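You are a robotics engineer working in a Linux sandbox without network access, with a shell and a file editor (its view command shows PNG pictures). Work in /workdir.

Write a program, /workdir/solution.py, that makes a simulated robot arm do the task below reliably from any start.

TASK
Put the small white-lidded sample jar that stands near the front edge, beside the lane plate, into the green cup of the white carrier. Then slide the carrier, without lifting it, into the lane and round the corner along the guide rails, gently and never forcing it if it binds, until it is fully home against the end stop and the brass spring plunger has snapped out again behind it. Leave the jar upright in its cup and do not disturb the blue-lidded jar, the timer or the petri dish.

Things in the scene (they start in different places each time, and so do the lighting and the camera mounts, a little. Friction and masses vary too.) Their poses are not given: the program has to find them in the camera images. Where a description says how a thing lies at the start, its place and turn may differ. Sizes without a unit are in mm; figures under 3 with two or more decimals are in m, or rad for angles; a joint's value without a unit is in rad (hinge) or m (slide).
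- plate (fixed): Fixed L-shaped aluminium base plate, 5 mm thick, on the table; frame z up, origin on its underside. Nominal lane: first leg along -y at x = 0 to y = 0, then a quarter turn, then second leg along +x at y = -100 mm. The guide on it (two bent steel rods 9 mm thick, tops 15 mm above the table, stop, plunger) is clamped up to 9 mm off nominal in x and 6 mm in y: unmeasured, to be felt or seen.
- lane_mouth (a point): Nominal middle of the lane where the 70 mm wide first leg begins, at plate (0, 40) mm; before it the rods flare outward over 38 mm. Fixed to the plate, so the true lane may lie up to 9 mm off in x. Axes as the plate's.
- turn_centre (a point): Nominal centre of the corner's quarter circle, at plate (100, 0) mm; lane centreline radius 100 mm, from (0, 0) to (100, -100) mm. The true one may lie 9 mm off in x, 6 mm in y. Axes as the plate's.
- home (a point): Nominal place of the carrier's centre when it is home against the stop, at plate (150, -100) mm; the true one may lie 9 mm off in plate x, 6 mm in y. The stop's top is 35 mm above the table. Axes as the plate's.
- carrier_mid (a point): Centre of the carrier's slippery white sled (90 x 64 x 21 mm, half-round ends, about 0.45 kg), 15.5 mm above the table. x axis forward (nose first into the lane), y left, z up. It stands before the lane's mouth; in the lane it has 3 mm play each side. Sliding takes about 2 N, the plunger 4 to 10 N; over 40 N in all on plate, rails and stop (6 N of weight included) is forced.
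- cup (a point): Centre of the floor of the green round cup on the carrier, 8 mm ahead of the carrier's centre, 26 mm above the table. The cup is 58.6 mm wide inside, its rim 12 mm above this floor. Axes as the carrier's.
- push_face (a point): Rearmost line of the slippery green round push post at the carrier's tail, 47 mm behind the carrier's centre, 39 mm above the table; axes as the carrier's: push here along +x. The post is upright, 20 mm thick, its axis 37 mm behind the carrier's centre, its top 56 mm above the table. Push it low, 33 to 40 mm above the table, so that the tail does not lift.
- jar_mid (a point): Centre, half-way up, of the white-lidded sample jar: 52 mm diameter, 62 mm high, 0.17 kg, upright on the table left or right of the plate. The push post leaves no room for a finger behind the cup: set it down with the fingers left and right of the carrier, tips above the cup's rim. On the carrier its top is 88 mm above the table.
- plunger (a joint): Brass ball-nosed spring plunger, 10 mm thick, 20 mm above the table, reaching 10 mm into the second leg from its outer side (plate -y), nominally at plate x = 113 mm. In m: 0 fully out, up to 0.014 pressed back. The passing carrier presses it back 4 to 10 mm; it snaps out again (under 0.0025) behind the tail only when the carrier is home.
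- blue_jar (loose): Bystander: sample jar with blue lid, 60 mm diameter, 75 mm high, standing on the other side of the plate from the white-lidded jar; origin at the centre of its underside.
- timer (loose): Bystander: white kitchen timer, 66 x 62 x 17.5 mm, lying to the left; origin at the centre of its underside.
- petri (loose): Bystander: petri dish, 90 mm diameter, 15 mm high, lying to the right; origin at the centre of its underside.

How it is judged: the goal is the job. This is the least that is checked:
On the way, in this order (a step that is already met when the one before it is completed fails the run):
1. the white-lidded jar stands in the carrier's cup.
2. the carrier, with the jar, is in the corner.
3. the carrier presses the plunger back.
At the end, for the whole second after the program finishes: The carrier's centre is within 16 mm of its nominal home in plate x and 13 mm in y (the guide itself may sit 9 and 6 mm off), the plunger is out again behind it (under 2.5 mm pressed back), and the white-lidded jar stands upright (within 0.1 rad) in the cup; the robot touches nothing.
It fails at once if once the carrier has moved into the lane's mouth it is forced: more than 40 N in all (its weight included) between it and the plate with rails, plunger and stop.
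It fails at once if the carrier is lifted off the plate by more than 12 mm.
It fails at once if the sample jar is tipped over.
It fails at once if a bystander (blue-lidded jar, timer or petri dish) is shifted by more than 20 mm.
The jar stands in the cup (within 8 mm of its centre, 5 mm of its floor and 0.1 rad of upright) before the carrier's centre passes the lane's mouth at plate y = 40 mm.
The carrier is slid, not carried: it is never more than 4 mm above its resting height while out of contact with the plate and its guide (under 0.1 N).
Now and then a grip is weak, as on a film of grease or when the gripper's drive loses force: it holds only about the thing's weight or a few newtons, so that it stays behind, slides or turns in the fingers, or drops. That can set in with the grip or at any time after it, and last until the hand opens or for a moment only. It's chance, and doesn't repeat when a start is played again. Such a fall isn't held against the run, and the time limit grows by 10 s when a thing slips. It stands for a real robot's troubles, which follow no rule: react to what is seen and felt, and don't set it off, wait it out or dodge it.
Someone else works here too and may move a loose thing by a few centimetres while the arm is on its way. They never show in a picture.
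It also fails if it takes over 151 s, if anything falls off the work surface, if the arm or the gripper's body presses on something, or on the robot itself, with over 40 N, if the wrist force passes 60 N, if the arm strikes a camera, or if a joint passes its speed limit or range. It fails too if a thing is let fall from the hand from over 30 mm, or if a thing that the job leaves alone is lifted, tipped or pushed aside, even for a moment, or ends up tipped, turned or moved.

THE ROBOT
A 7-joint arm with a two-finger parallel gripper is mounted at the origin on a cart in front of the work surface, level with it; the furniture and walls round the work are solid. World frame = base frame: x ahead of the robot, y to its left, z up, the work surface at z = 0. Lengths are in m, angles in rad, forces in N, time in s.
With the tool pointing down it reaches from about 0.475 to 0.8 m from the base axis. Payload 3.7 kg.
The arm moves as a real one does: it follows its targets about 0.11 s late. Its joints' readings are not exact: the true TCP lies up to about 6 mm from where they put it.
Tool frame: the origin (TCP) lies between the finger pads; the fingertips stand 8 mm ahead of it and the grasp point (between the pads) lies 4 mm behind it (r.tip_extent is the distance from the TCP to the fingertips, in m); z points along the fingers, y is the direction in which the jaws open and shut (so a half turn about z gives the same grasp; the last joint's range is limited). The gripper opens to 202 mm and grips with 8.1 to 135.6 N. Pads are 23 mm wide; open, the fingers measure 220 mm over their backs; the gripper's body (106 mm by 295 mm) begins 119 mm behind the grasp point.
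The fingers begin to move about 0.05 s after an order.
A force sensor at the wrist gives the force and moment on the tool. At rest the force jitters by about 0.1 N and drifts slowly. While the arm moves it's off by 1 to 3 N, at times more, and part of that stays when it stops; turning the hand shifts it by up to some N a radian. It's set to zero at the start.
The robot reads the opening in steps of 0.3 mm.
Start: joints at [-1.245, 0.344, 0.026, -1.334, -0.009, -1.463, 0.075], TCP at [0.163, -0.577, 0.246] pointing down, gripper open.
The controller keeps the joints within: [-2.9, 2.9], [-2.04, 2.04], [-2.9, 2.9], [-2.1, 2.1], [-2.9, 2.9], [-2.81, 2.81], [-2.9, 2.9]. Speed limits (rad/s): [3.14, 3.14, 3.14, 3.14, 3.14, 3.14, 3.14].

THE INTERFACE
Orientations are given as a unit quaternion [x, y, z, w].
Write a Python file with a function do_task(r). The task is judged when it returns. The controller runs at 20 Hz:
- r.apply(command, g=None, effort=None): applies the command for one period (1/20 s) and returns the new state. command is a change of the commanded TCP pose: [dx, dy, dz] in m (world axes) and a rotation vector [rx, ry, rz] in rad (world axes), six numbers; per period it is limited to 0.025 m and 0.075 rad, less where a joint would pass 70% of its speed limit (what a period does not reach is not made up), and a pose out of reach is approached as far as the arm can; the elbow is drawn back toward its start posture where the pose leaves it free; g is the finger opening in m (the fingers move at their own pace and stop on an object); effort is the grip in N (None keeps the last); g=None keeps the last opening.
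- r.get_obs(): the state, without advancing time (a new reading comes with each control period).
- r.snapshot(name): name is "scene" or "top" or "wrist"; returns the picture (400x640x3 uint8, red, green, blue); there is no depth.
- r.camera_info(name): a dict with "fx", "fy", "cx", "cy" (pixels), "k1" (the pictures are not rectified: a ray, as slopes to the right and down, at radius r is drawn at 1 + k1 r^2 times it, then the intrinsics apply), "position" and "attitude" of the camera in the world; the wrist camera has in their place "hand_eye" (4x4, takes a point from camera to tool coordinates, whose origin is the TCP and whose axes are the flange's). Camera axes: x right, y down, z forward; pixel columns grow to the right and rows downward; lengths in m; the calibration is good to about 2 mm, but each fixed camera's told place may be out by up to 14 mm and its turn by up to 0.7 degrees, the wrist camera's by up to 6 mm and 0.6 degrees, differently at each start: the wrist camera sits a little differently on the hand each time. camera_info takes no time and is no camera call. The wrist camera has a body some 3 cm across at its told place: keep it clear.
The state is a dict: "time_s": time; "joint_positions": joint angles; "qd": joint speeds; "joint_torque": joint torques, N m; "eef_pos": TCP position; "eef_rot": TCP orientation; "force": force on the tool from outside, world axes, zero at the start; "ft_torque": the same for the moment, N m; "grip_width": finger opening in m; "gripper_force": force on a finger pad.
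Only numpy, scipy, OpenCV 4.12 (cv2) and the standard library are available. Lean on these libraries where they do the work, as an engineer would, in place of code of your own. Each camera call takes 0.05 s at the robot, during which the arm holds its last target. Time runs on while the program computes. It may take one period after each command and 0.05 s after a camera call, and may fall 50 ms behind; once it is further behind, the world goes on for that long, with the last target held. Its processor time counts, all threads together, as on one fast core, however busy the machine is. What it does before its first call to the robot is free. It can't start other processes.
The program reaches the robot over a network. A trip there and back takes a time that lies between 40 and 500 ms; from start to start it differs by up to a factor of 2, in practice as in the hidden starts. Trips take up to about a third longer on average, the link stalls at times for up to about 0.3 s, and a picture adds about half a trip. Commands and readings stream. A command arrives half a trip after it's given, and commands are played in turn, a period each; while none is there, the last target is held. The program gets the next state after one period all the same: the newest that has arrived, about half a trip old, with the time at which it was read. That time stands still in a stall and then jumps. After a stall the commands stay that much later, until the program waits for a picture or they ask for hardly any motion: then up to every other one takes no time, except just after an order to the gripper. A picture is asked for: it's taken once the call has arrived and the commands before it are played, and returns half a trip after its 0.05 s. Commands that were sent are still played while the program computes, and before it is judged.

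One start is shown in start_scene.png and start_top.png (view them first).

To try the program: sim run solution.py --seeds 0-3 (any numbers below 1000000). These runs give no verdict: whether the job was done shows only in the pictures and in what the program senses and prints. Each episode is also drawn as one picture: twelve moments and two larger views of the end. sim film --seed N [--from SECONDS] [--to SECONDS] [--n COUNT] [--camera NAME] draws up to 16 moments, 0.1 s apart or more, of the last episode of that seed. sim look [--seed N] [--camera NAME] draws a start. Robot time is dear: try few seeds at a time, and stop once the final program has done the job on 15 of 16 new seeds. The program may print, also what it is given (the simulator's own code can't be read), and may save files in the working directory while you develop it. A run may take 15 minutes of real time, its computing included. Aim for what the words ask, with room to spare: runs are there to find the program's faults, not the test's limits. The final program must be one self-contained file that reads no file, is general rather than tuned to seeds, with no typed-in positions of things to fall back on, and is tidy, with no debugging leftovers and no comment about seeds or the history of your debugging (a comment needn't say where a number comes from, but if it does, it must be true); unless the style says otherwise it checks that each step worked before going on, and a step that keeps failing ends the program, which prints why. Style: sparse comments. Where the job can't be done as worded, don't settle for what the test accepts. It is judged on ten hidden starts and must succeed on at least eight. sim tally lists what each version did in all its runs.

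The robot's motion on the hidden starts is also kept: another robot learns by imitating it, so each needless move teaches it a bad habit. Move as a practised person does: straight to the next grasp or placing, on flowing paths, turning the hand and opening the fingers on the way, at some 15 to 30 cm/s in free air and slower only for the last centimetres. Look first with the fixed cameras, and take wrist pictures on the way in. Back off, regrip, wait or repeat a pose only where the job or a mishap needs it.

View /workdir/start_scene.png

View /workdir/start_top.png

```bash
cd /workdir; ls -la; sim --help; sim run --help; sim look --help; sim film --help; nproc; python3 -c "import cv2,scipy,matplotlib"
```

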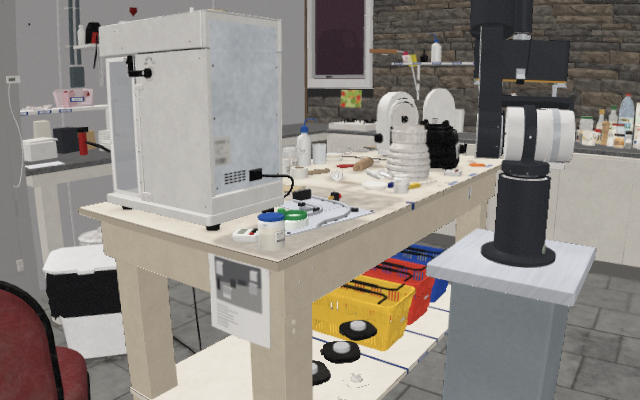

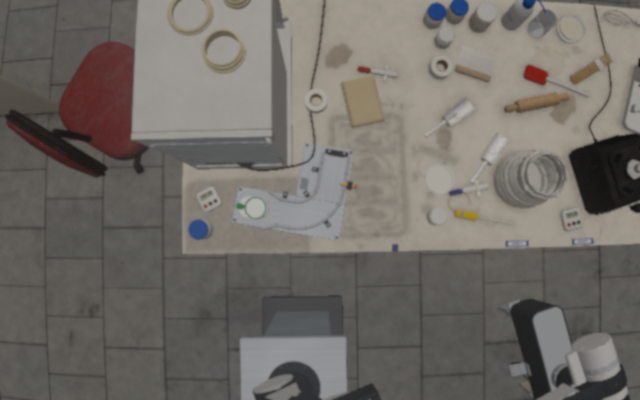

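```text
total 660
drwxr-xr-x  3 agent agent   4096 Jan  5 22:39 .
drwxr-xr-x 23 root  root    4096 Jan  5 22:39 ..
drwxr-xr-x  2 agent agent   4096 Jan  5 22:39 pics
-rw-r--r--  1 agent agent 390338 Jan  1  1970 start_scene.png
-rw-r--r--  1 agent agent 266561 Jan  1  1970 start_top.png
usage: sim [-h] {run,look,film,tally} ...

positional arguments:
  {run,look,film,tally}

options:
  -h, --help            show this help message and exit
usage: sim run [-h] [--seeds SEEDS] [--film] program

positional arguments:
  program

options:
  -h, --help     show this help message and exit
  --seeds SEEDS
  --film
usage: sim look [-h] [--seed SEED] [--camera CAMERA]

options:
  -h, --help       show this help message and exit
  --seed SEED
  --camera CAMERA
usage: sim film [-h] [--seed SEED] [--from START] [--to STOP] [--n N]
                [--camera CAMERA]

options:
  -h, --help       show this help message and exit
  --seed SEED
  --from START
  --to STOP
  --n N
  --camera CAMERA
4
Traceback (most recent call last):
  File "<string>", line 1, in <module>
    import cv2,scipy,matplotlib
ModuleNotFoundError: No module named 'matplotlib'
```

```bash
cd /workdir; for s in 0 1 2 3 4 5; do sim look --seed $s --camera top; done; sim look --seed 0 --camera wrist; sim look --seed 1;  ls -la pics; sim tally
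```

```text
picture: /workdir/pics/look_1.png
picture: /workdir/pics/look_2.png
picture: /workdir/pics/look_3.png
picture: /workdir/pics/look_4.png
picture: /workdir/pics/look_5.png
picture: /workdir/pics/look_6.png
picture: /workdir/pics/look_7.png
picture: /workdir/pics/look_8.png
total 2336
drwxr-xr-x 2 agent agent   4096 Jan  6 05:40 .
drwxr-xr-x 3 agent agent   4096 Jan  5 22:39 ..
-rw-r--r-- 1 agent agent 270851 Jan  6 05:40 look_1.png
-rw-r--r-- 1 agent agent 275888 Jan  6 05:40 look_2.png
-rw-r--r-- 1 agent agent 276870 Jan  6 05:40 look_3.png
-rw-r--r-- 1 agent agent 274263 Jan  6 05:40 look_4.png
-rw-r--r-- 1 agent agent 276111 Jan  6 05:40 look_5.png
-rw-r--r-- 1 agent agent 278978 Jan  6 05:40 look_6.png
-rw-r--r-- 1 agent agent 318091 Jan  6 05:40 look_7.png
-rw-r--r-- 1 agent agent 393648 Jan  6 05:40 look_8.png
no runs yet
```

```bash
cd /workdir; python3 -c "
import cv2,numpy as np
ims=[cv2.resize(cv2.imread(f'pics/look_{i}.png')[110:280,160:510],None,fx=2.6,fy=2.6,interpolation=cv2.INTER_CUBIC) for i in range(1,7)]
cv2.imwrite('m.png',np.vstack([np.hstack(ims[i:i+2]) for i in (0,2,4)]))"
```

View /workdir/m.png

View /workdir/pics/look_7.png

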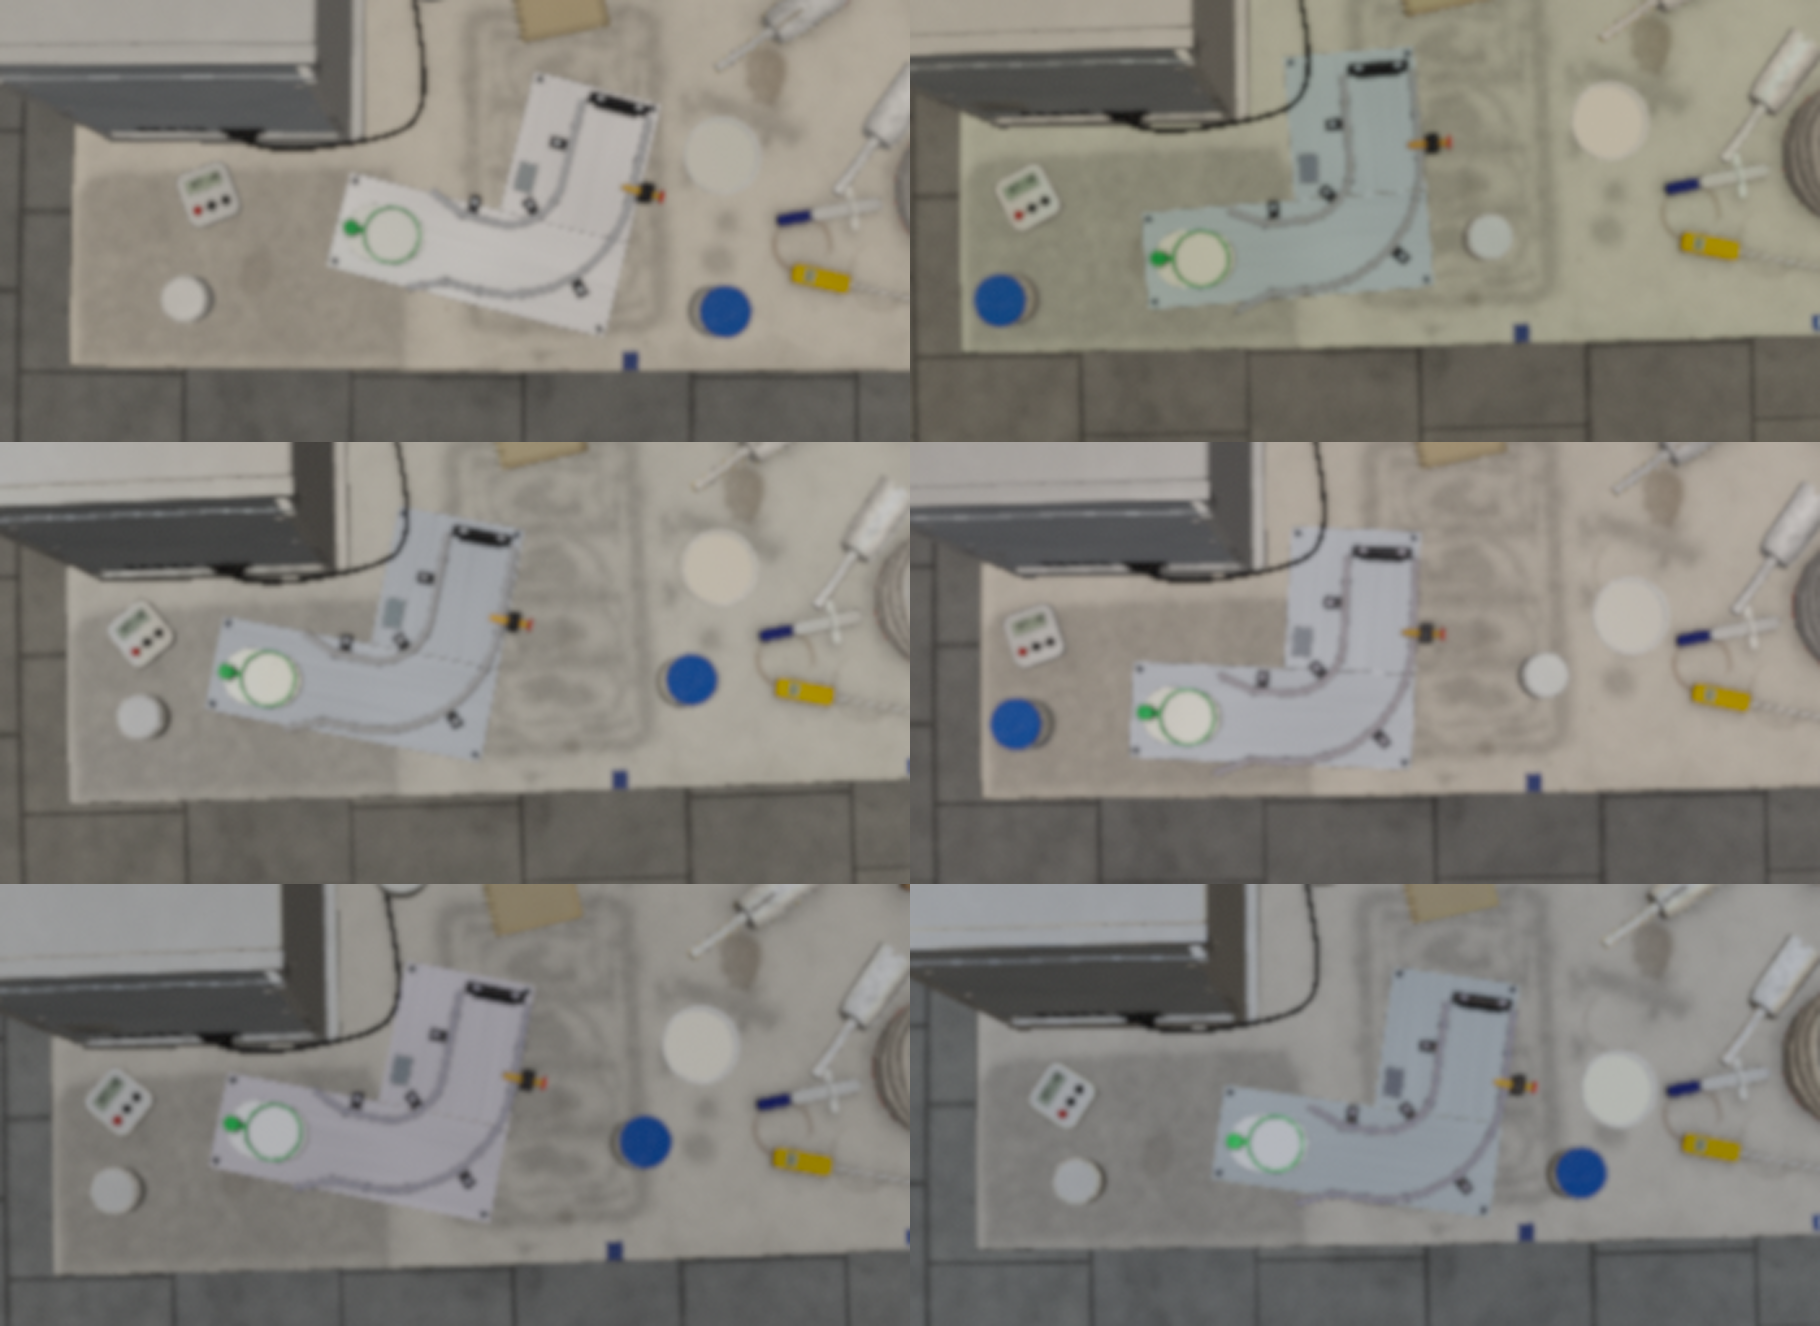

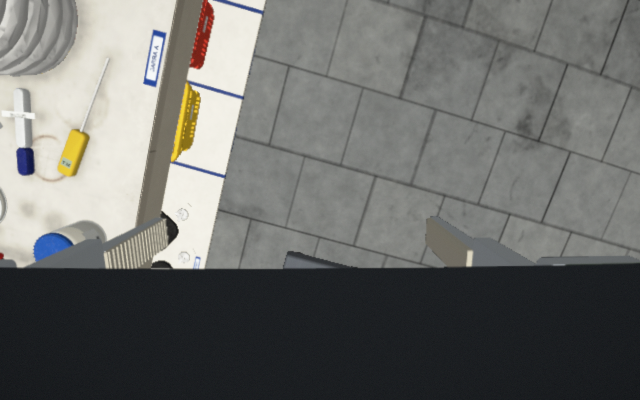

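```bash
cd /workdir; mkdir -p d; cat > p0.py <<'E'
import numpy as np, cv2, pickle, time
def do_task(r):
    o=r.get_obs(); print(o, r.tip_extent, [a for a in dir(r) if a[0]!='_'])
    D={}
    for n in ('top','scene','wrist'):
        print(n, r.camera_info(n)); D[n]=(r.snapshot(n), r.camera_info(n)); print(r.get_obs()['time_s'])
    D['o']=o
    pickle.dump(D,open('d/s_%d.pkl'%(abs(D['top'][1]['position'][0])*1e6),'wb'))
E
sim run p0.py --seeds 0-1; ls d; sim tally
```

```text
seed 0: ran (3.7 s)
  peaks (forces smoothed over 0.04 s; joint_speed as a share of its limit): {'wrist_N': 0.03, 'joint_speed': 0.0}
  printed:
    {'time_s': 0.0, 'joint_positions': array([-1.24540932,  0.34485235,  0.02625473, -1.33515589, -0.00868407,
           -1.46350319,  0.0752174 ]), 'qd': array([-1.97910792e-03, -7.51513197e-04, -1.22009457e-03,  5.08266283e-05,
            8.39312725e-04,  3.07005536e-03,  6.34945654e-04]), 'joint_torque': array([-1.43321388e-02, -4.64291229e+01, -1.97136249e+00,  2.45093396e+01,
           -1.73337820e+00,  1.91124790e-02,  1.39208473e-02]), 'eef_pos': array([ 0.16333124, -0.57679434,  0.245623  ]), 'eef_rot': array([ 7.97602600e-01, -6.03182613e-01, -6.93031471e-04, -5.90523802e-04]), 'force': array([0., 0., 0.]), 'ft_torque': array([-0.00270967, -0.00175272, -0.00407577]), 'gripper_force': 0.0, 'grip_width': 0.202335} 0.008 ['PlanningError', 'apply', 'camera_info', 'get_obs', 'snapshot', 'tip_extent']
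    top {'fx': 480.33325571858916, 'fy': 480.33325571858916, 'cx': 325.98093124428414, 'cy': 195.15144380163832, 'k1': -0.14316203031662222, 'position': array([ 0.5040703 , -0.08232569,  1.42480285]), 'attitude': array([-0.7058119 ,  0.70791756, -0.01876331,  0.01817187])}
    0.55
    scene {'fx': 514.2191256918937, 'fy': 514.2191256918937, 'cx': 328.41515416455144, 'cy': 190.72071375164685, 'k1': -0.1619816521190193, 'position': array([-0.23515028,  1.06107011,  0.34302215]), 'attitude': array([-0.21091729,  0.74773406, -0.60134331,  0.18653123])}
    1.35
    wrist {'fx': 331.4727814156505, 'fy': 331.4727814156505, 'cx': 321.25446405759567, 'cy': 197.49791400001692, 'k1': -0.04114246563855314, 'hand_eye': array([[-4.55374069e-04, -9.79953040e-01, -1.99228092e-01,
             7.26562331e-02],
           [ 9.99999285e-01, -2.25920979e-04, -1.17444177e-03,
             2.14474837e-02],
           [ 1.10588798e-03, -1.99228484e-01,  9.79952442e-01,
            -2.40705968e-01],
           [ 0.00000000e+00,  0.00000000e+00,  0.00000000e+00,
             1.00000000e+00]])}
    2.15
seed 1: ran (3.7 s)
  peaks (forces smoothed over 0.04 s; joint_speed as a share of its limit): {'wrist_N': 0.03, 'joint_speed': 0.0}
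  printed:
    {'time_s': 0.0, 'joint_positions': array([-1.24539801,  0.34486271,  0.02623896, -1.33516714, -0.00868088,
           -1.46347329,  0.07519505]), 'qd': array([-1.69100602e-03, -1.98375189e-05,  2.53875430e-03,  1.75522335e-03,
            1.08662134e-03,  1.57458157e-03,  1.19938979e-03]), 'joint_torque': array([-1.23167058e-02, -4.64141262e+01, -1.96415301e+00,  2.45271915e+01,
           -1.72001930e+00,  2.48722764e-02,  1.36860388e-02]), 'eef_pos': array([ 0.16333263, -0.57680029,  0.24561238]), 'eef_rot': array([ 7.97608200e-01, -6.03175214e-01, -6.90103518e-04, -5.87535055e-04]), 'force': array([0., 0., 0.]), 'ft_torque': array([ 0.00402202, -0.00920219,  0.00272256]), 'gripper_force': 0.0, 'grip_width': 0.202335} 0.008 ['PlanningError', 'apply', 'camera_info', 'get_obs', 'snapshot', 'tip_extent']
    top {'fx': 480.33325571858916, 'fy': 480.33325571858916, 'cx': 325.98093124428414, 'cy': 195.15144380163832, 'k1': -0.14316203031662222, 'position': array([ 0.49395232, -0.08999641,  1.41396714]), 'attitude': array([-0.70027465,  0.71372304, -0.01056746,  0.01015732])}
    0.55
    scene {'fx': 514.2191256918937, 'fy': 514.2191256918937, 'cx': 328.41515416455144, 'cy': 190.72071375164685, 'k1': -0.1619816521190193, 'position': array([-0.21551825,  1.08179172,  0.33802961]), 'attitude': array([-0.22797932,  0.74284319, -0.6002909 ,  0.18936805])}
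    1.35
    wrist {'fx': 331.4727814156505, 'fy': 331.4727814156505, 'cx': 321.25446405759567, 'cy': 197.49791400001692, 'k1': -0.04114246563855314, 'hand_eye': array([[-4.55374069e-04, -9.79953040e-01, -1.99228092e-01,
             7.26572473e-02],
           [ 9.99999285e-01, -2.25920979e-04, -1.17444177e-03,
             2.14399782e-02],
           [ 1.10588798e-03, -1.99228484e-01,  9.79952442e-01,
            -2.40701138e-01],
           [ 0.00000000e+00,  0.00000000e+00,  0.00000000e+00,
             1.00000000e+00]])}
    2.15
2 run
s_493952.pkl
s_504070.pkl
version 1, p0.py: 2 runs, on seeds 0-1; peak wrist force 0 N, highest fall 0 mm, largest shift of a thing to be left alone 0 mm
The program as it stands hasn't run.
```

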